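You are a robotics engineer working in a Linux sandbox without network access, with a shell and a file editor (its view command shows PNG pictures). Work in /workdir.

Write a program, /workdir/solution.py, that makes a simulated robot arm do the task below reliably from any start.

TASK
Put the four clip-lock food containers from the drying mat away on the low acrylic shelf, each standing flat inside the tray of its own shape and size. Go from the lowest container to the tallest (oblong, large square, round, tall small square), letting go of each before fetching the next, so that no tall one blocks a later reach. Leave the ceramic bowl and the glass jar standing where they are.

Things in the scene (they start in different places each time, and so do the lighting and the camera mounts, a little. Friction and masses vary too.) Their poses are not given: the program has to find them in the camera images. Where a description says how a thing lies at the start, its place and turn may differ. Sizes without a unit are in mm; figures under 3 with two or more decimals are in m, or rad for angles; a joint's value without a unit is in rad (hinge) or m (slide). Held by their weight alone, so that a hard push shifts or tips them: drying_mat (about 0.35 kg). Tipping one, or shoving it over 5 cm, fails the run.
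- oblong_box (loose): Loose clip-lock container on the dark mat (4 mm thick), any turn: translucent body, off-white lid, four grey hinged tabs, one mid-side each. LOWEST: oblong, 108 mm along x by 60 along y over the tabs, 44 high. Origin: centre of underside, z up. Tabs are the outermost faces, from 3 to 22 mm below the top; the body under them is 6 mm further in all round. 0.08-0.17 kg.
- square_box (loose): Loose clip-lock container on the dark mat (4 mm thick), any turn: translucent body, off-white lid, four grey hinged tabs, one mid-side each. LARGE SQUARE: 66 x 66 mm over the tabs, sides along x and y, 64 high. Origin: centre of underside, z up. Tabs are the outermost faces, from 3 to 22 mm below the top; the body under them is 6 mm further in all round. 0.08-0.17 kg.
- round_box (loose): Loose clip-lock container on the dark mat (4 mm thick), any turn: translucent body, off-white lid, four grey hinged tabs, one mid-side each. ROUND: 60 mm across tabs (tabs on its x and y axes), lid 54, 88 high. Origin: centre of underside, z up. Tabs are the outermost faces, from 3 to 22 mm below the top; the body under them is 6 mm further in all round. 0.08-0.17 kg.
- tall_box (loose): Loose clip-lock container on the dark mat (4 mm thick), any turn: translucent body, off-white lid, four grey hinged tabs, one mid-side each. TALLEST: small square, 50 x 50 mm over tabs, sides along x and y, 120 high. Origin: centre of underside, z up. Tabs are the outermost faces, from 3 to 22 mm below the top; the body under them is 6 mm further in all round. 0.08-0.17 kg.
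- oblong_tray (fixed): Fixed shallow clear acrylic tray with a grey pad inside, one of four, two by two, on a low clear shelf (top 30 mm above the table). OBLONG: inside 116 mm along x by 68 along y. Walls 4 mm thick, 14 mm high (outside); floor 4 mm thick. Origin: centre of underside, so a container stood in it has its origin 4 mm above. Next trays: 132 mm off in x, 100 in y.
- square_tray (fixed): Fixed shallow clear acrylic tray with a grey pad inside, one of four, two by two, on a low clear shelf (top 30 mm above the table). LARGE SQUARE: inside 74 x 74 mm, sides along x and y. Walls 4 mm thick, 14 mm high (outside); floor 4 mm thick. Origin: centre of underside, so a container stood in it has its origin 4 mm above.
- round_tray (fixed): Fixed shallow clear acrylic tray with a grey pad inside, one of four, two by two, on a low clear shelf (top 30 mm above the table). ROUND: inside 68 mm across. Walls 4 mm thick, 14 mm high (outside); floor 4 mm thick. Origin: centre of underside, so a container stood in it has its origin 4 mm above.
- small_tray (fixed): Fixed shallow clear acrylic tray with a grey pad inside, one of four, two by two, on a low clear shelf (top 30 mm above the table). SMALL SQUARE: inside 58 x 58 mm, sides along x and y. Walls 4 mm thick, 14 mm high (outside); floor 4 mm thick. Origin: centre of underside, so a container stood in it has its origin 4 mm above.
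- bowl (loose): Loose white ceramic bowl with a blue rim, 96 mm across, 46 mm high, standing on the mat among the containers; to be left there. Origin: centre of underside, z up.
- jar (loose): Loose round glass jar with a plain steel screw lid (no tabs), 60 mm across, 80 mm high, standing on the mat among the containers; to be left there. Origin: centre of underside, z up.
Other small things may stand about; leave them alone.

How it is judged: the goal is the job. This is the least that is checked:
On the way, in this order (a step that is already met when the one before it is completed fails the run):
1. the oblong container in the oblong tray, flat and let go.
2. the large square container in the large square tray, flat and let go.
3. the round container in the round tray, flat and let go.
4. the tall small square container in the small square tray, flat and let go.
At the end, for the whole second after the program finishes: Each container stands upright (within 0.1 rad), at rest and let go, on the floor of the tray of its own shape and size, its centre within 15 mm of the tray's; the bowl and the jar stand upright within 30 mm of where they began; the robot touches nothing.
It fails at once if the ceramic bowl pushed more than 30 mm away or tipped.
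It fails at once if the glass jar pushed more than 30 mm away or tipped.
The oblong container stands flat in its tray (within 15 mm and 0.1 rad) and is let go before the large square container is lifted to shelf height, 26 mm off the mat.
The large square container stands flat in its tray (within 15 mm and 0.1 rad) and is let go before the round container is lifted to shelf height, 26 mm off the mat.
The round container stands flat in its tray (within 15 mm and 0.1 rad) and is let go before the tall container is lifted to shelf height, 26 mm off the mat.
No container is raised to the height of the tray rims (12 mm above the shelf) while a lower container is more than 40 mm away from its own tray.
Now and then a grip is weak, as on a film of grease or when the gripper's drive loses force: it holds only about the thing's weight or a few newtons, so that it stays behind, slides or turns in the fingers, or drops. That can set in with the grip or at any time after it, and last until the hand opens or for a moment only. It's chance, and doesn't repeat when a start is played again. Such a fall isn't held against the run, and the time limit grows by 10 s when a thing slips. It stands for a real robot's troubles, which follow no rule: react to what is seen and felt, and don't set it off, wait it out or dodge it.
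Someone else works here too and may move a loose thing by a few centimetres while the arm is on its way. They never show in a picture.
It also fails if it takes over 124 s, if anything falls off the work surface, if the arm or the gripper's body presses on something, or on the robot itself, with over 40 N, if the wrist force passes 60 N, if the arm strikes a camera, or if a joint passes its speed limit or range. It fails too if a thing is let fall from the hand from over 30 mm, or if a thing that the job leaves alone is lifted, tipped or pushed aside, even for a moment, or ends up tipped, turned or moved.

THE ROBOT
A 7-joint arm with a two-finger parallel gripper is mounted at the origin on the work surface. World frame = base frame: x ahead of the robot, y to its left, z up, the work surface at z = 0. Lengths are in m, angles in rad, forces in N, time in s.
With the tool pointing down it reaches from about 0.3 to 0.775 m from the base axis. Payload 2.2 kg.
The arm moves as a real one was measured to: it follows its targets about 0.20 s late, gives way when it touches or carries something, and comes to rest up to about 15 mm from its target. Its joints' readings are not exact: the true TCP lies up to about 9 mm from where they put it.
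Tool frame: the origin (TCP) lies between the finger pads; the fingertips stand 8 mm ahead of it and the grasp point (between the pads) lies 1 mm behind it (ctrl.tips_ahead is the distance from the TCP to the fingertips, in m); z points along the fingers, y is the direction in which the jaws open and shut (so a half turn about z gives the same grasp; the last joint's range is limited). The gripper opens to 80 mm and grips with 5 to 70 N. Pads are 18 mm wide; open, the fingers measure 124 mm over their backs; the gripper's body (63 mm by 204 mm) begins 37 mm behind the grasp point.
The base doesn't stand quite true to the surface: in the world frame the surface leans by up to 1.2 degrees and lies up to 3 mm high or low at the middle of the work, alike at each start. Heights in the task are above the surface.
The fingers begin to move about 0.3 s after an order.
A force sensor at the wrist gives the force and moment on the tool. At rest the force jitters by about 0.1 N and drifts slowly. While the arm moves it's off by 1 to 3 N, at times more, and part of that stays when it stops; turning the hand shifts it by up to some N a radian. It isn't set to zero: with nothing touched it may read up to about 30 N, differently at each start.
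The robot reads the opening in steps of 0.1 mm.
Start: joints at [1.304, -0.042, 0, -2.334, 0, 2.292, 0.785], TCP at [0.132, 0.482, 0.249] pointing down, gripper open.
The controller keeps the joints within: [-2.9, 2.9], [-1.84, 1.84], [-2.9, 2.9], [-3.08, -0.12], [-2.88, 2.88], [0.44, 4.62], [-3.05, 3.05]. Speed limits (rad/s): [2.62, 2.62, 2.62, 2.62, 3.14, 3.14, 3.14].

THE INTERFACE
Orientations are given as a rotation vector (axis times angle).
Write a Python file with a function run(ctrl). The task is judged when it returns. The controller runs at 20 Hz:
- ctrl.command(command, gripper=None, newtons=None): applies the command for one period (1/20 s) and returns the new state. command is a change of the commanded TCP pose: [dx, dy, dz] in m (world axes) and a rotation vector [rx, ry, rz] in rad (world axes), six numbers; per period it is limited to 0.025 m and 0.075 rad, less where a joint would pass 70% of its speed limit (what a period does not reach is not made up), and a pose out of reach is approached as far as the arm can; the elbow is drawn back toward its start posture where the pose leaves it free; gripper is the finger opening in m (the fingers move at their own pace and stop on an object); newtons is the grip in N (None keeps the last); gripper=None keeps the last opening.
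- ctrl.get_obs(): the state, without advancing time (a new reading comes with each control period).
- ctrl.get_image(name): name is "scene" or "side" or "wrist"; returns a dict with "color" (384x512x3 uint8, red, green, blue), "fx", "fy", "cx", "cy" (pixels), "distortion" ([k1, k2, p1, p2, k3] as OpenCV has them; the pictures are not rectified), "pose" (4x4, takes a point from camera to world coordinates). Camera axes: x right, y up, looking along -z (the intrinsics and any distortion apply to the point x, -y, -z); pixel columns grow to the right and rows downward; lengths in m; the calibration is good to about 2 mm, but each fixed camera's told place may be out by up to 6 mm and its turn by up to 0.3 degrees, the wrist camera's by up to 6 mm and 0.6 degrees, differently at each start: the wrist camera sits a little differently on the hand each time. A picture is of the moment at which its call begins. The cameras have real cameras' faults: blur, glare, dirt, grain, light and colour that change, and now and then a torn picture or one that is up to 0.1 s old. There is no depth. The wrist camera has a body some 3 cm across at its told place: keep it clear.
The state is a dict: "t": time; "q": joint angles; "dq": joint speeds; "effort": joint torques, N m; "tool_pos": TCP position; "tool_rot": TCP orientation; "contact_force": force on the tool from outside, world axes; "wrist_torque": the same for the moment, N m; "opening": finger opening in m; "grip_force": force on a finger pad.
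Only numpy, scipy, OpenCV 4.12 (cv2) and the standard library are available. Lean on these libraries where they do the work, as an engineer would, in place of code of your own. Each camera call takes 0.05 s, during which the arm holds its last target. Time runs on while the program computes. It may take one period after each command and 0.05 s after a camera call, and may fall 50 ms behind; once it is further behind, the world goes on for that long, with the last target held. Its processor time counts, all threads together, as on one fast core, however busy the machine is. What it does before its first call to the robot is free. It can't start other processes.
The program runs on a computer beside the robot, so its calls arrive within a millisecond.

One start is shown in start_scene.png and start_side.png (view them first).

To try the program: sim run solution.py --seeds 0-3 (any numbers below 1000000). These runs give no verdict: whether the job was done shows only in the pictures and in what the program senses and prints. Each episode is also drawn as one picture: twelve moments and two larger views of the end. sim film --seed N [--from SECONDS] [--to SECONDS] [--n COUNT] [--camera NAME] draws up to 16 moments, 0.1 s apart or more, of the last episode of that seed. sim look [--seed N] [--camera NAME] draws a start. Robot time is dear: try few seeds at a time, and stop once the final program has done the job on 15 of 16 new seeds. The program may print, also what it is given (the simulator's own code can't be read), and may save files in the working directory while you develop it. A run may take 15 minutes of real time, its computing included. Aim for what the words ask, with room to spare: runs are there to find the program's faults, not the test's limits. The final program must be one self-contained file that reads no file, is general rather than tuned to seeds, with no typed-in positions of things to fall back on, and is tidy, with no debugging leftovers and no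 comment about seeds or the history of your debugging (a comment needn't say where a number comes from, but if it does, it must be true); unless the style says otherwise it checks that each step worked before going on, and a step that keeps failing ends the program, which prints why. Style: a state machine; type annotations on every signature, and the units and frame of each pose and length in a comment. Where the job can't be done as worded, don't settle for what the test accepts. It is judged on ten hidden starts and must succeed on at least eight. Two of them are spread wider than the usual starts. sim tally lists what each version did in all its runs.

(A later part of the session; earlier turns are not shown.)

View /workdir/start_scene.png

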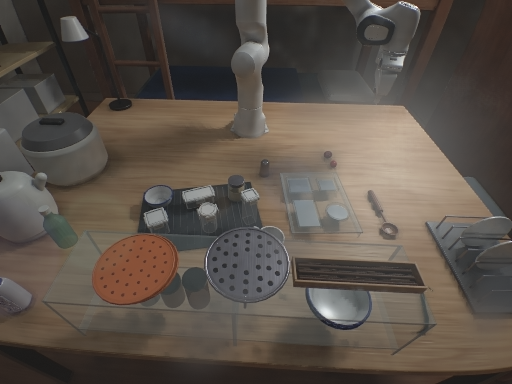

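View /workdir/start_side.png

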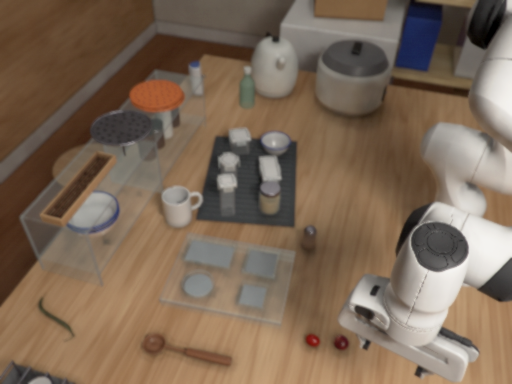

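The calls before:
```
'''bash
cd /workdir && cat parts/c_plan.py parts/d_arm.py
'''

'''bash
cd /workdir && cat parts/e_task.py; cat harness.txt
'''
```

```text


# -------------------------------------------------------------------------------------- planning
# A "hand" is [x, y, z, yaw, lean]: the TCP (m, world), the heading of the tool's x axis (rad, not
# wrapped) and how far the fingers swing from straight down towards that heading (rad).
# rad; the sixth joint's upper bound keeps the wrist from straightening, where the fifth would spin.
JOINT_LIMITS = np.array([[-2.9, -1.84, -2.9, -3.08, -2.88, 0.44, -3.05], [2.9, 1.84, 2.9, -0.12, 2.88, 3.12, 3.05]])
JOINT_SPEEDS = np.array([2.62, 2.62, 2.62, 2.62, 3.14, 3.14, 3.14])  # rad/s
# rad, true joint angle less its reading: fitted so that wrist pictures from many poses agree.
JOINT_OFFSETS = np.array([0.0, 0.0, 0.0, 0.0, 0.017, -0.016, -0.018])
# The arm's modified Denavit-Hartenberg rows: a (m), d (m), alpha (quarter turns); the last is the TCP.
LINKS = ((0, 0.333, 0), (0, 0, -1), (0, 0.316, 1), (0.0825, 0, 1), (-0.0825, 0.384, -1), (0, 0, 1),
         (0.088, 0, 1), (0, 0.2112, 0))
# Bounds (m, tool frame) of the gripper's body, the wrist above it, and the camera.
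BODY_BOXES = [np.array([[-0.032, -0.103, -0.130], [0.032, 0.103, -0.038]]),
              np.array([[-0.055, -0.055, -0.280], [0.055, 0.055, -0.100]]),
              np.array([[0.0, -0.040, -0.110], [0.100, 0.010, -0.062]])]
WIDE_OPEN = 0.080  # m
SNUG = 0.006  # m, clearance below which a grasp is worth making room for
ASIDE_LIFT = 0.010  # m, by which a container is raised to be set aside on the mat
TRAVEL_MARGIN = 0.022  # m, kept from everything while moving sideways
HOVER = 0.028  # m, of a container's underside over the tray's floor before it is set down


def hand_pose(hand: Array) -> Array:
    """World pose of the tool for a hand."""
    c, s = np.cos(hand[4]), np.sin(hand[4])
    pose = make_pose(hand[:3], hand[3])
    pose[:3, :3] = pose[:3, :3] @ np.array([[c, 0, s], [0, -1, 0], [s, 0, -c]])
    return pose


def raised(hand: Array, rise: float) -> Array:
    """The same hand, higher by rise (m, world z)."""
    return hand + [0.0, 0.0, rise, 0.0, 0.0]


def nearest_turn(yaw: float, near: float, period: float = 2 * np.pi) -> float:
    """The angle yaw + k * period that is closest to near (all rad)."""
    return near + (yaw - near + period / 2) % period - period / 2


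def link_poses(joints: Array) -> Array:
    """World poses of the seven links and of the tool at joint angles (rad)."""
    pose, poses = np.eye(4), []
    for (a, d, quarter), angle in zip(LINKS, (*joints, -np.pi / 4)):
        c, s, ca, sa = np.cos(angle), np.sin(angle), 1 - abs(quarter), quarter
        pose = pose @ np.array([[c, -s, 0, a], [s * ca, c * ca, -sa, -d * sa], [s * sa, c * sa, ca, d * ca], [0, 0, 0, 1]])
        poses.append(pose)
    return np.array(poses)


def jacobian_of(poses: Array) -> Array:
    """The tool's motion (m and rad, world axes) per rad of each joint, from the links' world poses."""
    axes = poses[:7, :3, 2]
    return np.c_[np.cross(axes, poses[7, :3, 3] - poses[:7, :3, 3]), axes].T


def joints_after(joints: Array, start: Array, end: Array) -> Array | None:
    """Joint angles (rad) after a straight move between two hands; None if a joint nears its limit."""
    for share in (*np.linspace(0.1, 1, 10), 1, 1, 1):
        poses = link_poses(joints)
        error = pose_error(hand_pose(start + share * (end - start)), poses[7])
        jacobian = jacobian_of(poses)
        drift = -0.1 * joints[2] * np.eye(7)[2]  # the controller draws the elbow back
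        joints = joints + drift + jacobian.T @ np.linalg.solve(jacobian @ jacobian.T + 1e-4 * np.eye(6),
                                                               error - jacobian @ drift)
        if np.any(joints < JOINT_LIMITS[0] + 0.15) or np.any(joints > JOINT_LIMITS[1] - 0.15):
            return None
    return joints if np.linalg.norm(error) < 0.003 else None


def forearm_clearance(joints: Array, cloud: Array) -> float:
    """Distance (m) from the forearm and wrist joint, at joint angles (rad), to world points or the surface."""
    poses = link_poses(joints)
    wrist, along, across = poses[4, :3, 3], poses[4, :3, 2], poses[4, :3, 1]
    centres = np.array([wrist - 0.02 * across, wrist + 0.07 * across, wrist - 0.1 * along + 0.06 * across,
                        wrist - 0.2 * along, wrist - 0.3 * along])
    return float(min(np.linalg.norm(cloud[:, None] - centres, axis=2).min(), centres[:, 2].min()) - 0.062)


def clearance(hands: Array, boxes: Sequence[Array], cloud: Array) -> Array:
    """For each hand, the distance (m; negative inside) from boxes in the tool frame to world points."""
    poses = np.array([hand_pose(hand) for hand in hands], np.float32)
    reach = max(np.linalg.norm(corners(box), axis=1).max() for box in boxes) + 0.04
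    low, high = poses[:, :3, 3].min(axis=0) - reach, poses[:, :3, 3].max(axis=0) + reach
    near = cloud[np.all((cloud > low) & (cloud < high), axis=1)].astype(np.float32)
    local = poses[:, :3, :3].transpose(0, 2, 1) @ (near.T - poses[:, :3, 3:])
    least = np.full(len(poses), 0.04)
    for box in np.asarray(boxes, np.float32):
        outside = np.abs(local - box.mean(axis=0)[:, None]) - (box[1] - box[0])[:, None] / 2
        distance = np.sqrt((np.maximum(outside, 0) ** 2).sum(axis=1)) + np.minimum(outside.max(axis=1), 0)
        least = np.minimum(least, distance.min(axis=1, initial=1.0))
    return least


def columns(tops: Array, step: float) -> Array:
    """World points (m) every step (m) from each of the given ones down to near the surface."""
    points = (tops[:, None] - np.arange(0, 0.3, step)[:, None] * [0, 0, 1]).reshape(-1, 3)
    return points[points[:, 2] > 0.012]


def thing_cloud(thing: Thing) -> Array:
    """World points (m) on the top and sides of a thing."""
    shape = thing.shape
    rim = outline(np.subtract(shape.half, LID_INSET if shape.tab else 0.0), shape.is_round, 0.008)[0]
    top = 0.5 * rim[::2]
    if shape.tab:
        tabs = outline(shape.half, False, 0.008)[0]
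        top = np.vstack([top, tabs[np.abs(tabs[:, :2]).min(axis=1) < shape.tab + 0.002] - [0, 0, 0.003]])
    sides = [rim - [0, 0, depth] for depth in np.arange(0, shape.height - 0.01, 0.012)]
    return apply(thing.pose, np.vstack([top, *sides]))


def fence() -> Array:
    """World points (m) on the far and side borders of the surveyed area; anything may stand beyond."""
    x0, x1, y0, y1 = WORK_AREA
    points = outline(((x1 - x0) / 2, (y1 - y0) / 2), False, 0.025)[0] + [(x0 + x1) / 2, (y0 + y1) / 2, 0.22]
    return columns(points[points[:, 0] > x0 + 0.01], 0.03)


@dataclass
class Scene:
    """What is known to stand on the table."""
    things: dict[Shape, Thing]
    shelf: Shelf
    mat: Array  # m, world x and y of its corners
    clutter: Array = field(default_factory=lambda: np.zeros((0, 3)))  # m, world: points on other things

    def map_clutter(self, views: Sequence[View]) -> None:
        """Find whatever else stands up in the views, and keep it as columns down to the surface."""
        for view in views:
            view.hide(self.shelf.pose, np.array([[*-TRAY_PITCH, -TRAY_FLOOR], [*TRAY_PITCH, TRAY_RIM]]))
            for thing in self.things.values():
                view.hide(thing.pose, solid(thing.shape) + [[-0.005], [0.005]])
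        points = find_clutter(views)
        for thing in self.things.values():
            local = np.abs(apply(np.linalg.inv(thing.pose), points)[:, :2])
            points = points[np.linalg.norm(np.maximum(local - thing.shape.half, 0), axis=1) > 0.02]
        points = points[cKDTree(points).query_ball_point(points, 0.013, return_length=True) >= 8]
        # What is seen of a tall thing may be only a cap that is narrower than its body.
        ring = outline((0.014,), True, 0.014)[0] - [0, 0, 0.02]
        points = np.vstack([points, (points[points[:, 2] > 0.11, None] + ring).reshape(-1, 3)])
        points = points[np.argsort(-points[:, 2])]
        tops = points[np.unique(np.round(points[:, :2] / 0.01), axis=0, return_index=True)[1]]
        self.clutter = columns(tops + [0, 0, 0.004], 0.02)

    def cloud(self, without: Shape | None = None) -> Array:
        """World points (m) on everything but one container."""
        x, y = np.meshgrid(np.linspace(-1, 1, 15) * TRAY_PITCH[0], np.linspace(-1, 1, 11) * TRAY_PITCH[1])
        rims = apply(self.shelf.pose, np.c_[x.ravel(), y.ravel(), np.full(x.size, TRAY_RIM)])
        return np.vstack([rims, self.clutter,
                          *(thing_cloud(thing) for shape, thing in self.things.items() if shape is not without)])


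@dataclass(frozen=True)
class Grasp:
    """How the hand takes a container."""
    heading: float  # rad, of the hand from the container's x axis
    lean: float  # rad
    back: float  # m, of the TCP behind the container's centre, along the heading
    depth: float  # m, of the TCP below the lid's top
    opening: float  # m, on the way in and out
    width: float  # m, between the fingers once they hold

    def hand(self, pose: Array, near: float) -> Array:
        """The hand for a container at a world pose, with its yaw within half a turn of near (rad)."""
        yaw = nearest_turn(yaw_of(pose) + self.heading, near)
        return np.r_[pose[:3, 3] - (self.back * np.cos(yaw), self.back * np.sin(yaw), self.depth), yaw, self.lean]


def grasp_options(shape: Shape) -> Iterator[tuple[Grasp, float]]:
    """The ways to take a container, each with a cost for being less secure than the plain grasp."""
    width = 2 * shape.half[1]
    spots = [(back, depth, width, 40 * abs(back - 0.003) + 120 * (0.013 - depth))
             for back in (-0.007, 0.003, 0.008) for depth in (0.013, 0.009, 0.005)]
    if shape.half[0] > shape.tab + 0.035:  # there is room for the pads beside the tab, on the lid's edge
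        spots += [(back, 0.005, width - 2 * LID_INSET, 1.5 + 50 * abs(back)) for back in (-0.031, 0.031, 0.041)]
    for heading, lean, (back, depth, held, cost) in itertools.product(
            np.arange(0, 2 * np.pi - 1e-6, shape.turn), (0.0, 0.2, 0.35, 0.5, 0.65, 0.8), spots):
        yield Grasp(heading, lean, back, depth, min(held + 0.018, WIDE_OPEN), held), cost + 1.2 * lean


def crowding(room: Array | float, wanted: float) -> Array | float:
    """Cost of having less room (m) than wanted (m)."""
    return 6.0 * (np.maximum(wanted - room, 0.0) / wanted) ** 2


def hand_costs(hands: Array, opening: float, cloud: Array) -> tuple[Array, Array]:
    """For each hand at an opening (m), its least clearance (m) from world points, and what crowding costs."""
    body, fingers = clearance(hands, BODY_BOXES, cloud), clearance(hands, finger_boxes(opening), cloud)
    border = clearance(hands, BODY_BOXES, fence())
    return (np.min([body, fingers + 0.002, border + 0.006], axis=0),
            crowding(body, 0.018) + crowding(fingers, 0.010) + crowding(border + 0.006, 0.018))


def hand_over(held: Array, target: Array, near: float, turn: float) -> Array:
    """The hand that stands a container upright at a world pose, up to a multiple of turn (rad).

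    held is the container's pose in the tool frame; the hand's yaw is the one closest to near (rad).
    """
    lean = np.arctan2(held[0, 2], -held[2, 2])
    offset = hand_pose(np.array([0, 0, 0, 0, lean])) @ held
    yaw = nearest_turn(yaw_of(target) - yaw_of(offset), near, turn)
    return np.r_[target[:3, 3] - apply(make_pose((0, 0, 0), yaw), offset[:3, 3]), yaw, lean]


def plan_placing(scene: Scene, shape: Shape, held: Array, opening: float, start: Array,
                 joints: Array) -> Array | None:
    """The hand that stands a container in its tray; None if there is none.

    held is its pose in the tool frame, opening (m) the one to let go with; the arm comes from the
    hand start, at joint angles joints (rad).
    """
    target = scene.shelf.tray(shape) @ make_pose((0, 0, shape.height))
    nearest = hand_over(held, target, start[3], shape.turn)[3]
    yaws = nearest + np.arange(-2 * np.pi, 2 * np.pi + 1e-6, shape.turn)
    hands = np.array([hand_over(held, target, yaw, shape.turn) for yaw in yaws])
    cloud = scene.cloud(without=shape)
    room, costs = hand_costs(hands, opening, cloud)
    costs = costs + 0.2 * np.abs(yaws - start[3]) + 0.15 * np.abs(yaws)
    for index in np.argsort(costs):
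        reached = joints_after(joints, start, hands[index]) if room[index] > 0.004 else None
        if reached is not None and forearm_clearance(reached, np.vstack([cloud, fence()])) > 0.012:
            return hands[index]
    return None


@dataclass(frozen=True)
class Plan:
    """A grasp that the arm can make."""
    grasp: Grasp
    hand: Array
    room: float  # m, least clearance from the surroundings


def plan_grasp(scene: Scene, thing: Thing, start: Array, joints: Array) -> Plan | None:
    """The best grasp, if there is any, for an arm that comes from the hand start at joint angles (rad)."""
    grasps, costs = zip(*grasp_options(thing.shape))
    hands = np.array([grasp.hand(thing.pose, start[3]) for grasp in grasps])
    cloud = scene.cloud(without=thing.shape)
    cloud = cloud[np.linalg.norm(cloud[:, :2] - thing.pose[:2, 3], axis=1) < 0.33]
    room, crowded = hand_costs(hands, max(grasp.opening for grasp in grasps), cloud)
    own = clearance(hands, BODY_BOXES, thing_cloud(thing))
    costs = np.array(costs) + crowded + crowding(own, 0.008) + 0.15 * (np.abs(hands[:, 3] - start[3]) + np.abs(hands[:, 3]))
    surroundings = np.vstack([scene.cloud(without=thing.shape), fence()])
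    hopeless = set()  # headings and leans at which the arm's joints or forearm have been found wanting
    for index in np.argsort(costs):
        posture = grasps[index].heading, grasps[index].lean
        if room[index] < 0.002 or own[index] < 0.003 or posture in hopeless:
            continue
        hopeless.add(posture)
        for yaw in (hands[index, 3], hands[index, 3] - 2 * np.pi * np.sign(hands[index, 3])):
            hand = grasps[index].hand(thing.pose, yaw)
            reached = joints_after(joints, start, hand)
            if reached is None or forearm_clearance(reached, surroundings) < 0.012:
                continue
            held = np.linalg.inv(hand_pose(hand)) @ make_pose(thing.pose[:3, 3], yaw_of(thing.pose))
            if plan_placing(scene, thing.shape, held, grasps[index].opening, hand, reached) is not None:
                return Plan(grasps[index], hand, float(room[index]))
    return None


def laden_boxes(shape: Shape, held: Array, opening: float) -> list[Array]:
    """Bounds (m, tool frame) of the hand at an opening (m) and of a container at a pose in the tool frame."""
    load = apply(held, corners(solid(shape)))
    return [*BODY_BOXES, *finger_boxes(opening), np.array([load.min(axis=0), load.max(axis=0)])]


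def plan_shift(scene: Scene, thing: Thing, plan: Plan, wanted: Plan) -> Array | None:
    """The shortest free slide (m, world x and y) of a grasped container on the mat, clear of a wanted grasp."""
    boxes = laden_boxes(thing.shape, np.linalg.inv(hand_pose(plan.hand)) @ thing.pose, plan.grasp.opening)
    cloud, own = np.vstack([scene.cloud(without=thing.shape), fence()]), thing_cloud(thing)
    options = []
    for angle in np.linspace(0, 2 * np.pi, 24, endpoint=False):
        shifts = np.outer(np.arange(0.02, 0.125, 0.01), [np.cos(angle), np.sin(angle), 0, 0, 0])
        room = np.minimum.accumulate(clearance(plan.hand + shifts, boxes, cloud))
        gained = clearance(wanted.hand - shifts, BODY_BOXES + finger_boxes(wanted.grasp.opening), own)
        for shift, free, clear in zip(shifts[:, :2], room, gained):
            on_mat = cv2.pointPolygonTest(scene.mat, (thing.pose[:2, 3] + shift).tolist(), True) > 0.016
            if on_mat and free > 0.005 and clear > SNUG + 0.002:
                options.append((10 * np.linalg.norm(shift) + crowding(free, 0.015) + crowding(clear, 0.02), *shift))
    return np.array(min(options)[1:]) if options else None


def plan_room(scene: Scene, thing: Thing, start: Array, joints: Array) -> tuple[Thing, Plan, Array] | None:
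    """For a hemmed-in container: a taller one to set aside, its grasp and its slide (m, world x and y).

    The arm comes from the hand start, at joint angles joints (rad).
    """
    near = [other for other in scene.things.values()
            if other.shape.tab and other.shape.height > thing.shape.height and gap(other.pose, thing.pose) < 0.2]
    for blockers in itertools.chain(itertools.combinations(near, 1), itertools.combinations(near, 2)):
        gone = [blocker.shape for blocker in blockers]
        rest = {shape: other for shape, other in scene.things.items() if shape not in gone}
        wanted = plan_grasp(replace(scene, things=rest), thing, start, joints)
        if wanted is None or wanted.room < SNUG + 0.002:
            continue
        for blocker in blockers:
            in_way = clearance(wanted.hand[None], BODY_BOXES + finger_boxes(wanted.grasp.opening), thing_cloud(blocker))
            plan = plan_grasp(scene, blocker, start, joints) if in_way[0] < SNUG else None
            shift = plan_shift(scene, blocker, plan, wanted) if plan else None
            if shift is not None:
                return blocker, plan, shift
    return None


def plan_route(start: Array, end: Array, boxes: Sequence[Array], cloud: Array) -> list[Array]:
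    """Hands that lead up, across and down, as low as keeps boxes (m, tool frame) clear of world points."""
    count = int(max(np.linalg.norm(end[:2] - start[:2]) / 0.02, np.abs(end[3:] - start[3:]).max() / 0.15)) + 2
    line = np.linspace(start, end, count)
    for z in np.arange(max(start[2], end[2]), 0.42, 0.012):
        line[:, 2] = z
        if clearance(line, boxes, cloud[cloud[:, 2] > z - 0.17]).min() >= TRAVEL_MARGIN:
            break
    return [line[0], line[-1], end]


# --------------------------------------------------------------------------------------- the arm
PERIOD = 0.05  # s
LAG = 4  # periods by which the arm follows its targets
AT_REST = 0.006  # m/s
GRIP = 45.0  # N
MAX_GRIP = 70.0  # N


def trajectory(start: Array, stops: Sequence[Array], speed: float) -> Array:
    """One hand per period, from start through stops with rounded corners, at up to speed (m/s)."""
    legs, begin, previous = [], 0.0, 0.0
    for leg in np.diff([start, *stops], axis=0):
        length, angle = np.linalg.norm(leg[:3]), np.linalg.norm(leg[3:])
        if length + angle > 1e-4:
            duration = max(1.57 * length / speed, np.sqrt(4.0 * length), 1.57 * angle / 1.25, np.sqrt(angle), 0.15)
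            begin += previous - 0.25 * min(previous, duration)
            legs.append((begin, duration, leg))
            previous = duration
    times = np.arange(PERIOD, begin + previous + 1.5 * PERIOD, PERIOD)
    path = np.tile(start, (len(times), 1))
    for begin, duration, leg in legs:
        path += np.outer(0.5 - 0.5 * np.cos(np.pi * np.clip((times - begin) / duration, 0, 1)), leg)
    return path


class Arm:
    """Moves the hand, works the gripper and takes wrist pictures."""

    def __init__(self, ctrl: Any) -> None:
        self.ctrl = ctrl
        self.read(ctrl.get_obs())
        self.sent = self.told  # commanded pose of the tool, in the world as the controller has it
        self.hand = np.r_[self.tool[:3, 3], yaw_of(self.tool), 0.0]  # where the hand is meant to be
        self.recent = [self.hand] * (LAG + 2)
        self.expected = np.array([self.hand] * 2)  # two stages of smoothing; the last is where it should be by now
        self.sag = np.zeros(6)  # m and rad, world axes: the summed part of the trim
        self.trim = np.zeros(6)  # m and rad, world axes: added to the command against friction and sag
        self.speed = 0.0  # m/s, measured, of the TCP and of a point 0.2 m from it
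        self.opening = WIDE_OPEN  # m, commanded
        self.grip = GRIP  # N, commanded
        picture = ctrl.get_image("wrist")
        self.mount = np.linalg.inv(self.sent) @ picture["pose"]  # the camera's pose in the tool frame
        self.intrinsics = np.array([[picture["fx"], 0, picture["cx"]], [0, picture["fy"], picture["cy"]], [0, 0, 1]])
        self.rectify = cv2.initUndistortRectifyMap(self.intrinsics, np.asarray(picture["distortion"]), None,
                                                   self.intrinsics, picture["color"].shape[1::-1], cv2.CV_32FC1)

    def read(self, state: dict[str, Any]) -> None:
        """Take in a new reading."""
        self.state = state
        self.told = link_poses(state["q"])[7]  # pose of the tool in the world, by the joints' readings
        self.tool = link_poses(state["q"] + JOINT_OFFSETS)[7]  # the same, corrected

    def force(self) -> Array:
        """Force on the tool (N, world axes), with the sensor's unknown offset."""
        return np.asarray(self.state["contact_force"])

    def grip_is_weak(self) -> bool:
        """Whether the pads press far less than they were told to."""
        return bool(self.state["grip_force"] < 0.5 * GRIP)

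    def step(self, hand: Array, correct: bool = False) -> None:
        """Command a hand for one period; if correct, also work off the error that the arm is left with."""
        before, time = self.tool, self.state["t"]
        motion = np.abs(hand - self.recent[0]) / (PERIOD * len(self.recent)) * [1, 1, 1, 0.3, 0.3]
        if correct and motion.max() < 0.1:
            error, limit = pose_error(hand_pose(self.expected[1]), before), np.repeat([0.018, 0.05], 3)
            self.sag = np.clip(self.sag + 0.08 * error, -limit, limit)
            self.trim = np.clip(self.sag + 0.75 * error, -limit, limit)
        elif motion.max() >= 0.1:
            self.sag *= 0.88
            self.trim *= 0.88
        self.hand, self.recent = hand, [*self.recent[1:], hand]
        self.expected[0] += 0.65 * (self.recent[-LAG] - self.expected[0])
        self.expected[1] += 0.65 * (self.expected[0] - self.expected[1])
        target = hand_pose(hand)
        target[:3, 3] += self.trim[:3]
        target[:3, :3] = cv2.Rodrigues(self.trim[3:])[0] @ target[:3, :3]
        target = target @ np.linalg.inv(self.tool) @ self.told
        self.read(self.ctrl.command(pose_error(target, self.sent), self.opening, self.grip))
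        self.sent = target
        moved = pose_error(self.tool, before) * np.repeat([1.0, 0.2], 3)
        self.speed = float(np.linalg.norm(moved)) / max(self.state["t"] - time, PERIOD)

    def paced(self, path: Array) -> Iterator[Array]:
        """The hands of a path, one per period, stretched in time wherever a joint would have to hurry."""
        path, index = np.vstack([self.hand, path, path[-1]]), 0.0
        while index < len(path) - 2:
            twist = pose_error(hand_pose(path[int(index) + 1]), hand_pose(path[int(index)]))
            turns = np.linalg.pinv(jacobian_of(link_poses(self.state["q"]))) @ twist
            index = min(index + 1 / np.clip(np.abs(turns / (0.5 * JOINT_SPEEDS * PERIOD)).max(), 1, 5), len(path) - 2)
            yield path[int(index)] + index % 1 * (path[int(index) + 1] - path[int(index)])

    def move(self, stops: Sequence[Array], speed: float = 0.48, stop_if: Callable[[], bool] | None = None,
             correct: bool = False, wait: bool = True) -> bool:
        """Pass through hands at up to speed (m/s) and, if wait, come to rest; False if stop_if cut that short."""
        for hand in self.paced(trajectory(self.hand, stops, speed)):
            self.step(hand, correct)
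            if stop_if and stop_if():
                return False
        for count in range(12 if wait else 2):
            self.step(stops[-1], correct)
            if stop_if and stop_if():
                return False
            if count >= LAG - 1 and self.speed < AT_REST:
                break
        return True

    def make_up(self) -> None:
        """If the arm has come to rest far from its hand, as when a command was cut short, send it on."""
        goal, error = self.hand, pose_error(hand_pose(self.hand), self.tool)
        if np.linalg.norm(error[:3]) > 0.016 or np.linalg.norm(error[3:]) > 0.06:
            lean = np.arctan2(self.tool[2, 0], -self.tool[2, 2])
            self.sent, self.sag, self.trim = self.told, np.zeros(6), np.zeros(6)
            self.hand = np.r_[self.tool[:3, 3], nearest_turn(yaw_of(self.tool), goal[3]), lean]
            self.move([goal], 0.1)

    def settle(self, tolerance: float) -> None:
        """Hold the hand until the TCP is within tolerance (m) of it, for at most a second."""
        for _ in range(20):
            error = pose_error(hand_pose(self.hand), self.tool)
            if np.linalg.norm(error[:3]) < tolerance and np.abs(error[3:]).max() < 0.02:
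                return
            self.step(self.hand, correct=True)

    def stop(self) -> None:
        """Brake smoothly from whatever motion is being commanded."""
        motion = self.recent[-1] - self.recent[-2]
        for share in (0.6, 0.3):
            self.step(self.hand + share * motion)

    def halt(self) -> None:
        """Make the place where the TCP is now its target, so that it presses no further."""
        self.hand = np.r_[self.tool[:3, 3], self.hand[3:]]
        self.recent = [self.hand] * len(self.recent)
        self.expected[:] = self.hand
        self.trim = self.sag.copy()
        self.move([self.hand])

    def set_opening(self, opening: float) -> float:
        """Move the fingers towards an opening (m) and return the one (m) at which they stop."""
        self.opening, readings = opening, []
        while len(readings) < 9 or (len(readings) < 40 and np.ptp(readings[-3:]) > 0.0004):
            self.step(self.hand)
            readings.append(self.state["opening"])
        return readings[-1]

    def look(self, frames: int = 3) -> View:
        """A wrist picture; the median of several frames is free of tears."""
        pictures = [self.ctrl.get_image("wrist")["color"] for _ in range(frames)]
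        if frames > 1:
            self.read(self.ctrl.get_obs())
        colour = np.sort(pictures, axis=0)[frames // 2]
        return View(cv2.remap(colour, *self.rectify, cv2.INTER_LINEAR), self.intrinsics, self.tool, self.mount,
                    self.state["opening"])

    def hand_viewing(self, point: Sequence[float], distance: float, yaw: float, lean: float) -> Array:
        """The hand (yaw, lean in rad) whose camera looks at a world point (m) from a distance (m)."""
        hand = np.array([0, 0, 0, yaw, lean], float)
        hand[:3] = point - apply(hand_pose(hand) @ self.mount, np.array([0, 0, -distance]))
        return hand
```

```text


# ------------------------------------------------------------------------------ the state machine
# Points (m, world x and y) over which the camera passes to see the work area from several sides.
SURVEY_STOPS = ((0.50, 0.30), (0.52, 0.11), (0.46, -0.12), (0.46, -0.32), (0.58, -0.44), (0.65, -0.32),
                (0.60, -0.14), (0.65, 0.04))
SURVEY_HEIGHT = 0.46  # m, of the camera over the surface
CAMERA_LEAN = 0.36  # rad, the hand's lean at which the camera looks straight down
BUMP = 8.0  # N, a change of force that means the hand has met something
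EMPTY = 0.032  # m, an opening narrower than any part of a container
MAX_TRIES = 6  # approaches to one container


class State(Enum):
    SURVEY = auto()
    INSPECT = auto()
    APPROACH = auto()
    GRASP = auto()
    SET_ASIDE = auto()
    CARRY = auto()
    SET_DOWN = auto()
    PUT_BACK = auto()
    RELEASE = auto()
    SEARCH = auto()
    REVIEW = auto()
    DONE = auto()


def refit(view: View, thing: Thing, slack: Sequence[float] | None = None) -> Thing | None:
    """A thing's pose afresh from a close view, if it is still within a few mm of where it was."""
    fits = [fit_model([view], top_edges(thing.shape), thing.pose, slack or standing_slack(thing.shape), reaches)
            for reaches in ((0.003, 0.003, 0.002), (0.009, 0.005, 0.003, 0.002))]
    fit = max(fits, key=lambda fit: fit.quality)
    good = fit.sight > 25 and fit.quality > (0.6 if thing.shape.tab else 0.45)
    return Thing(thing.shape, fit.pose, fit.quality) if good else None


def relocate(view: View, thing: Thing, scene: Scene) -> Thing | None:
    """A standing thing's pose afresh from a close view, even if someone has moved it by some cm."""
    found = refit(view, thing)
    if found and found.quality > (0.75 if thing.shape.tab else 0.45):
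        return found
    others = [other for other in scene.things.values() if other.shape is not thing.shape]
    return find_thing([view], thing.shape, area_round(thing.pose, 0.13), thing.pose[2, 3], others) or found


class Job:
    """One method per state; each does its step, checks it and returns the next state."""

    def __init__(self, ctrl: Any) -> None:
        self.arm = Arm(ctrl)
        self.scene: Scene
        self.grasp: Grasp
        self.shape = CONTAINERS[0]  # the container being worked on
        self.pick = self.arm.hand  # the hand that takes it
        self.aside: Array | None = None  # m, world x and y: its slide, if it is only being moved out of the way
        self.held = np.eye(4)  # its pose in the tool frame while it is held
        self.seen = np.eye(4)  # the same as the camera makes it out, by which a slip is noticed
        self.tries = dict.fromkeys(CONTAINERS, 0)
        self.handlers: dict[State, Callable[[], State]] = {
            State.SURVEY: self.survey, State.INSPECT: self.inspect, State.APPROACH: self.approach,
            State.GRASP: self.take, State.SET_ASIDE: self.set_aside, State.CARRY: self.carry,
            State.SET_DOWN: self.set_down, State.PUT_BACK: self.put_back, State.RELEASE: self.release,
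            State.SEARCH: self.search, State.REVIEW: self.review}

    # ---- helpers
    def say(self, message: str) -> None:
        """Print a line of the log."""
        print(f"{self.arm.state['t']:6.1f} s  {self.shape.name} container: {message}")

    def count_try(self) -> None:
        """Count another attempt at the container, and give up after too many."""
        self.tries[self.shape] += 1
        if self.tries[self.shape] > MAX_TRIES:
            raise Failure(f"the {self.shape.name} container is not in its tray after {MAX_TRIES} tries")

    def note_fall(self) -> State:
        """The container has left the fingers: expect it below the hand."""
        self.say("fell from the fingers")
        self.scene.things[self.shape] = Thing(self.shape, make_pose((*self.arm.tool[:2, 3], self.shape.height)))
        return State.SEARCH

    def travel(self, end: Array) -> None:
        """Take the empty hand over everything in between to a hand, or to above it if that is not clear."""
        boxes, cloud = BODY_BOXES + finger_boxes(WIDE_OPEN), self.scene.cloud()
        while clearance(end[None], boxes, cloud)[0] < TRAVEL_MARGIN:
            end = raised(end, 0.01)
        self.arm.move(plan_route(self.arm.hand, end, boxes, cloud))
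        self.arm.make_up()

    def sweep(self, stops: Sequence[Sequence[float]]) -> list[View]:
        """Pictures from high above points (m, world x and y), looking straight down."""
        views = []
        for x, y in stops:
            clear = raised(self.arm.hand, max(0.24 - self.arm.hand[2], 0.0))
            self.arm.move([clear, self.arm.hand_viewing((x, y, 0.0), SURVEY_HEIGHT, 0.0, CAMERA_LEAN)])
            views.append(self.arm.look())
        return views

    def see_held(self, view: View, starts: Sequence[Array], swing: float = 0.1) -> Array | None:
        """The held container's pose in the tool frame, fitted from the best of some poses in that frame.

        swing (rad) is how far it may be expected to have turned about the jaws' axis.
        """
        jaws = int(abs(self.held[1, 1]) > 0.7)  # which of its axes runs along the jaws
        slack = np.array([0.01, 0.01, 0.01, 0.003, 0.003, 0.03])
        slack[jaws], slack[3 + jaws] = 0.002, swing
        fits = [fit_model([view], top_edges(self.shape), view.tool @ start, slack) for start in starts]
        fit = max(fits, key=lambda fit: fit.quality * min(fit.sight, 40))
        return np.linalg.inv(view.tool) @ fit.pose if fit.quality > 0.55 and fit.sight >= 15 else None

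    def find_held(self, view: View) -> Array | None:
        """Like see_held, for a container that may have slid down or swung about the jaws' axis."""
        down = view.tool[2, :3] * -1.0
        starts = []
        for slide, swing in itertools.product((0.0, 0.006, 0.012, 0.018), np.arange(-0.9, 0.91, 0.15)):
            shift = make_pose(slide * down)
            shift[:3, :3] = cv2.Rodrigues(np.array([0.0, swing, 0.0]))[0]
            starts.append(shift @ self.seen)
        return self.see_held(view, starts)

    def has_shifted(self, seen: Array | None, shift: float = 0.006, swing: float = 0.12) -> bool:
        """Whether a pose in the tool frame (None: not found) is over shift (m) or swing (rad) from the last."""
        if seen is None:
            return True
        error = pose_error(seen, self.seen)
        return bool(np.linalg.norm(error[:3]) > shift or abs(error[4]) > swing)

    def refit_shelf(self, view: View) -> None:
        """Place the shelf afresh from a close view, unless containers hide too much of the pads."""
        shelf = self.scene.shelf
        for thing in self.scene.things.values():
            if gap(thing.pose, shelf.pose) < 0.25:
                view.hide(thing.pose, solid(thing.shape) + [[-0.002], [0.002]])
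        fit = fit_model([view], shelf.edges(), shelf.pose, (0.003, 0.003, 0.0001, 0.0003, 0.0003, 0.001),
                        (0.007, 0.005, 0.003, 0.002))
        if fit.quality > 0.4 and fit.quality * fit.sight > 20 and gap(fit.pose, shelf.pose) < 0.008:
            shelf.pose = fit.pose

    def in_tray(self, thing: Thing) -> bool:
        """Whether a container stands flat on the floor of its tray."""
        offset = np.linalg.inv(self.scene.shelf.tray(thing.shape)) @ thing.pose
        return bool(np.abs(offset[:2, 3]).max() < 0.011 and offset[2, 3] < thing.shape.height + 0.007
                    and tilt_of(offset) < (0.09 if thing.shape.turn == np.pi else 0.14))

    def next_container(self, when_none: State) -> State:
        """Turn to the lowest container that is not in its tray."""
        for shape in CONTAINERS:
            if not self.in_tray(self.scene.things[shape]):
                self.shape = shape
                return State.INSPECT
        return when_none

    def lower(self, hand: Array, speed: float) -> bool:
        """Go down to a hand at up to speed (m/s); False, and at rest, if the hand met something first."""
        before = self.arm.force()
        if self.arm.move([hand], speed, lambda: np.linalg.norm(self.arm.force() - before) > BUMP, correct=True):
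            return True
        self.arm.halt()
        return False

    def touch_down(self, hand: Array) -> None:
        """Lower the held container until it is felt to be supported, at most to a hand."""
        arm, forces = self.arm, [self.arm.force()[2]] * 8
        for z in [*np.arange(arm.hand[2], hand[2], -0.03 * PERIOD), *[hand[2]] * (LAG + 2)]:
            arm.step(np.r_[hand[:2], z, hand[3:]], correct=True)
            forces.append(arm.force()[2])
            if min(forces[-2:]) - np.median(forces[-12:-4]) > 2.0 and forces[-1] - forces[0] > 3.0:
                arm.halt()
                return

    # ---- states
    def survey(self) -> State:
        """Calibrate the wrist camera, then find the things, the trays and the clutter."""
        start = self.arm.look()
        views = self.sweep(SURVEY_STOPS)
        mount = calibrate_mount([start, *views[:2]])
        if mount is None:
            mount = calibrate_mount(views)
        if mount is None:
            raise Failure("the fingers cannot be made out in the wrist picture")
        self.arm.mount = mount
        for view in views:
            view.set_mount(mount)
        shelf = find_shelf(views)
        if shelf is None:
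            raise Failure("the trays cannot be found")
        things, mat = find_things(views)
        align_views(views, list(things.values()), shelf)
        self.scene = Scene(things, shelf, mat)
        self.scene.map_clutter(views)
        return State.INSPECT

    def inspect(self) -> State:
        """Look at the container and its neighbours from close by, and choose the grasp."""
        arm, things = self.arm, self.scene.things
        self.count_try()
        arm.opening, arm.grip = WIDE_OPEN, GRIP
        plan = plan_grasp(self.scene, things[self.shape], arm.hand, arm.state["q"])
        self.travel(arm.hand_viewing(things[self.shape].pose[:3, 3], 0.25, *(plan.hand[3:] if plan else (0.0, 0.0))))
        view = arm.look()
        target = relocate(view, things[self.shape], self.scene)
        if target is None:
            self.say("not where it was")
            return State.SEARCH
        things[self.shape] = target
        if self.in_tray(target):
            return self.next_container(State.REVIEW)
        for thing in list(things.values()):
            if thing is not target and view.share_seen(apply(thing.pose, top_edges(thing.shape)[0].points)) > 0.6:
                things[thing.shape] = relocate(view, thing, self.scene) or thing
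        plan = plan_grasp(self.scene, target, arm.hand, arm.state["q"])
        self.aside = None
        if plan is None or plan.room < SNUG:
            room = plan_room(self.scene, target, arm.hand, arm.state["q"])
            if room:
                self.say(f"hemmed in; the {room[0].shape.name} one has to stand aside")
                self.shape, plan, self.aside = room[0].shape, room[1], room[2]
        if plan is None:
            raise Failure(f"the gripper has no room to take the {self.shape.name} container")
        self.grasp, self.pick = plan.grasp, plan.hand
        return State.APPROACH

    def approach(self) -> State:
        """Bring the open fingers just over the lid, aim again, and go down round the container."""
        arm, things = self.arm, self.scene.things
        rise = self.grasp.depth + 0.024
        arm.opening = self.grasp.opening
        above = np.r_[self.pick[:2], arm.hand[2], self.pick[3:]]
        route = plan_route(arm.hand, above, BODY_BOXES + finger_boxes(WIDE_OPEN), self.scene.cloud())
        arm.move([*route[:2], raised(self.pick, rise)], 0.25, correct=True)
        seen = refit(arm.look(), things[self.shape])
        if seen is None or gap(seen.pose, things[self.shape].pose) > 0.006:
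            self.say("moved while the hand came down")
            return self.next_container(State.REVIEW)
        things[self.shape] = seen
        self.pick = self.grasp.hand(seen.pose, self.pick[3])
        arm.move([raised(self.pick, rise - 0.006)], correct=True, wait=False)
        arm.settle(0.003)
        if not self.lower(self.pick, 0.05):
            self.say("the hand met something on the way down")
            arm.move([raised(self.pick, rise)], 0.1, correct=True)
            return self.next_container(State.REVIEW)
        arm.settle(0.002)
        return State.GRASP

    def take(self) -> State:
        """Close the fingers, and check by their opening and by sight that they hold the container."""
        arm = self.arm
        width = arm.set_opening(0.0)
        self.held = np.linalg.inv(arm.tool) @ self.scene.things[self.shape].pose
        self.held[1, 3] = 0.0
        view = arm.look()
        held, seen = self.see_held(view, [self.held], 0.0001), self.see_held(view, [self.held])
        if held is None or seen is None or abs(width - self.grasp.width) > 0.007:
            self.say(f"bad grasp, fingers {1000 * width:.0f} mm apart")
            return State.RELEASE
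        self.held, self.seen = held, seen
        return State.CARRY if self.aside is None else State.SET_ASIDE

    def set_aside(self) -> State:
        """Raise a container just off the mat and stand it a few cm away, to let the hand reach a lower one."""
        arm, end = self.arm, self.pick + [*self.aside, 0, 0, 0]
        arm.move([raised(self.pick, ASIDE_LIFT)], 0.04, arm.grip_is_weak, correct=True)
        if arm.grip_is_weak() or self.has_shifted(self.see_held(arm.look(), [self.seen]), 0.004):
            self.say("slips as it is lifted")
            return State.PUT_BACK
        before = arm.force()
        if not arm.move([raised(end, ASIDE_LIFT)], 0.08, correct=True,
                        stop_if=lambda: arm.grip_is_weak() or np.linalg.norm(arm.force() - before) > BUMP):
            arm.halt()
        self.touch_down(np.r_[arm.hand[:2], end[2] - 0.006, end[3:]])
        return State.RELEASE

    def carry(self) -> State:
        """Lift the container and take it to just over its tray, watching that it stays in the fingers."""
        arm, shape = self.arm, self.shape
        placing = plan_placing(self.scene, shape, self.held, self.grasp.opening, arm.hand, arm.state["q"])
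        if placing is None:
            self.say("cannot be set down as it is held")
            return State.RELEASE
        boxes = laden_boxes(shape, self.held, self.grasp.width)
        route = plan_route(raised(arm.hand, 0.02), raised(placing, HOVER), boxes, self.scene.cloud(without=shape))
        periods = itertools.count()

        def in_trouble() -> bool:
            if arm.state["opening"] < EMPTY:
                return True
            shifted = next(periods) % 4 == 3 and all(
                self.has_shifted(self.see_held(arm.look(1), [self.seen])) for _ in range(2))
            weak = arm.grip_is_weak()
            if shifted or weak:
                arm.grip = MAX_GRIP
            return (shifted or weak) and np.linalg.norm(arm.hand[:2] - self.pick[:2]) < 0.012

        if arm.move(route, 0.42, in_trouble):
            return State.SET_DOWN
        if np.linalg.norm(arm.hand[:2] - self.pick[:2]) < 0.012:
            self.say("slips as it is lifted")
            return State.PUT_BACK
        return self.note_fall()

    def set_down(self) -> State:
        """Aim by what is seen of the container and the trays, and lower it onto the tray's floor."""
        arm, shape = self.arm, self.shape
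        arm.make_up()
        view = arm.look()
        if arm.state["opening"] < EMPTY:
            return self.note_fall()
        seen = self.see_held(view, [self.seen])
        if self.has_shifted(seen):
            self.say("has shifted in the fingers")
            seen = self.find_held(view)
        if seen is not None and self.has_shifted(seen, 0.003, 0.05):
            self.held, self.seen = seen @ np.linalg.inv(self.seen) @ self.held, seen
        self.scene.things[shape] = Thing(shape, view.tool @ self.held)
        self.refit_shelf(view)
        target = self.scene.shelf.tray(shape) @ make_pose((0, 0, shape.height))
        place = hand_over(self.held, target, arm.hand[3], shape.turn)
        arm.move([raised(place, HOVER - 0.006)], 0.1, correct=True, wait=False)
        arm.settle(0.003)
        self.touch_down(raised(place, -0.010))
        height = arm.tool[2, 3] - place[2]
        if height < 0.007:
            return State.RELEASE
        self.say(f"stopped {1000 * height:.0f} mm over the tray's floor")
        self.count_try()
        arm.move([raised(place, HOVER)], 0.1)
        return State.SET_DOWN

    def put_back(self) -> State:
        """Take a slipping container straight back down to where it stood."""
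        arm = self.arm
        arm.stop()
        lifted = arm.hand[2] - self.pick[2]
        if arm.state["opening"] < EMPTY or not self.lower(self.pick, 0.12) or lifted > 0.012:
            return State.RELEASE
        self.count_try()  # it has not left the ground: a fresh grip will do
        arm.grip = GRIP
        arm.set_opening(self.grasp.opening)
        arm.settle(0.002)
        return State.GRASP

    def release(self) -> State:
        """Let go, rise clear, and see where the container stands."""
        arm, things = self.arm, self.scene.things
        if arm.state["opening"] > EMPTY:
            things[self.shape] = Thing(self.shape, arm.tool @ self.held)
        arm.set_opening(self.grasp.opening)
        arm.move([raised(arm.hand, self.grasp.depth + 0.035)], 0.1, correct=True)
        seen = refit(arm.look(), things[self.shape], (0.02, 0.02, 0.01, 0.03, 0.03, 0.3))
        if seen is None:
            return State.INSPECT
        things[self.shape] = seen
        if self.in_tray(things[self.shape]):
            self.say("stands in its tray")
        return self.next_container(State.REVIEW)

    def search(self) -> State:
        """Find a container that has been lost from sight."""
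        arm, things, shape = self.arm, self.scene.things, self.shape
        arm.opening = WIDE_OPEN
        arm.stop()
        x, y = np.clip(things[shape].pose[:2, 3], (0.42, -0.36), (0.58, 0.34))
        views = self.sweep([(x, y - 0.08), (x + 0.07, y), (x, y + 0.08)])
        others = [thing for thing in things.values() if thing.shape is not shape]
        for floor in (0.0, TRAY_FLOOR):
            found = find_thing(views, shape, WORK_AREA, floor + shape.height, others)
            if found:
                things[shape] = found
                return self.next_container(State.REVIEW)
        raise Failure(f"the {shape.name} container cannot be found standing")

    def review(self) -> State:
        """Check from above that all four still stand in their trays."""
        things = self.scene.things
        self.travel(self.arm.hand_viewing(self.scene.shelf.pose[:3, 3], 0.40, 0.0, CAMERA_LEAN))
        view = self.arm.look()
        for shape in CONTAINERS:
            self.shape, seen = shape, relocate(view, things[shape], self.scene)
            if seen is None:
                return State.SEARCH
            if gap(seen.pose, things[shape].pose) > 0.012:
                things[shape] = seen
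        return self.next_container(State.DONE)


def run(ctrl: Any) -> None:
    """Put the four containers away; if a step keeps failing, stop and print why."""
    job, state = Job(ctrl), State.SURVEY
    try:
        while state is not State.DONE:
            state = job.handlers[state]()
        print("Done: all four containers stand in their trays.")
    except Failure as failure:
        print(f"Stopped in state {state.name}: {failure}.")


import pickle as _pk, time as _time
_run = run
def run(ctrl):
    np.set_printoptions(precision=4, suppress=True, linewidth=200)
    L = dict(fixed=True, steps=[], looks=[], ev=[], held=[]); cur = ['']; J = []
    def wrap(cls, name, after):
        f = getattr(cls, name)
        def g(self, *a, **k):
            r = f(self, *a, **k); after(self, r, *a); return r
        setattr(cls, name, g)
    wrap(Arm, 'step', lambda s, r, *a: L['steps'].append((cur[0], s.hand.copy(), s.trim.copy(), s.state)))
    wrap(Arm, 'look', lambda s, v, *a: L['looks'].append((cur[0], s.state['t'], v.colour, v.intrinsics, v.tool.copy(), v.mount, v.opening, a)))
    wrap(Job, 'see_held', lambda s, r, *a: L['held'].append((cur[0], s.arm.state['t'], s.shape.name, r, s.held.copy(), s.seen.copy())))
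    def state(name):
        f = getattr(Job, name)
        def g(self):
            J[:] = [self]; cur[0] = name; sh = self.shape; t0 = self.arm.state['t']; r = f(self); x = ''
            sh = self.shape if name == 'inspect' else sh; th = self.scene.things[sh]; mm = lambda v: (np.array(v) * 1000).round(1)
            if name == 'survey': x = f"mount {mm(self.arm.mount[:3,3]-[.076,-.0148,-.0846])} " + str([(t.shape.name, mm(t.pose[:3,3]).round().tolist(), round(t.quality,2)) for t in self.scene.things.values()]); L['scene0'] = ([(t.shape.name, t.pose) for t in self.scene.things.values()], self.scene.shelf.pose, [self.scene.shelf.slots[c] for c in CONTAINERS], self.scene.clutter)
            if name == 'inspect' and r is State.APPROACH:
                g_ = self.grasp; c = self.scene.cloud(sh)
                x = f"{mm(th.pose[:3,3])} q{th.quality:.2f} yaw {self.pick[3]:.2f} lean {g_.lean} back {g_.back} d {g_.depth} aside {self.aside} room {mm(clearance(self.pick[None],BODY_BOXES,c))}{mm(clearance(self.pick[None],finger_boxes(g_.opening),c))}"
            if name == 'approach': x = f"{mm(th.pose[:3,3])} q{th.quality:.2f} err {mm(pose_error(hand_pose(self.arm.hand), self.arm.tool))}"
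            if name in ('take', 'set_down'): x = f"w {mm(self.arm.state['opening'])} held {mm(self.held[:3,3])} lean {np.arctan2(self.held[0,2],-self.held[2,2]):.3f}"
            if name == 'set_down': x += f" off {mm((np.linalg.inv(self.scene.shelf.tray(sh))@self.arm.tool@self.held)[:3,3]-[0,0,sh.height])} shelfmove {mm(self.scene.shelf.pose[:3,3]-L['scene0'][1][:3,3])}"
            if name == 'release': o = np.linalg.inv(self.scene.shelf.tray(sh)) @ th.pose; x = f"off {mm(o[:3,3]-[0,0,sh.height])} tilt {tilt_of(o):.3f} yaw {nearest_turn(yaw_of(o),0,sh.turn):.3f} q{th.quality:.2f}"
            if name != 'carry' or r is not State.SET_DOWN: print(f"   [{t0:.1f}-{self.arm.state['t']:.1f}] {name} {x}")
            return r
        setattr(Job, name, g)
    for n in 'survey inspect approach take set_aside carry set_down put_back release search review upend'.split():
        if hasattr(Job, n): state(n)
    try: _run(ctrl)
    finally:
        _pk.dump(L, open('data/run_SEED.pk', 'wb'))
```

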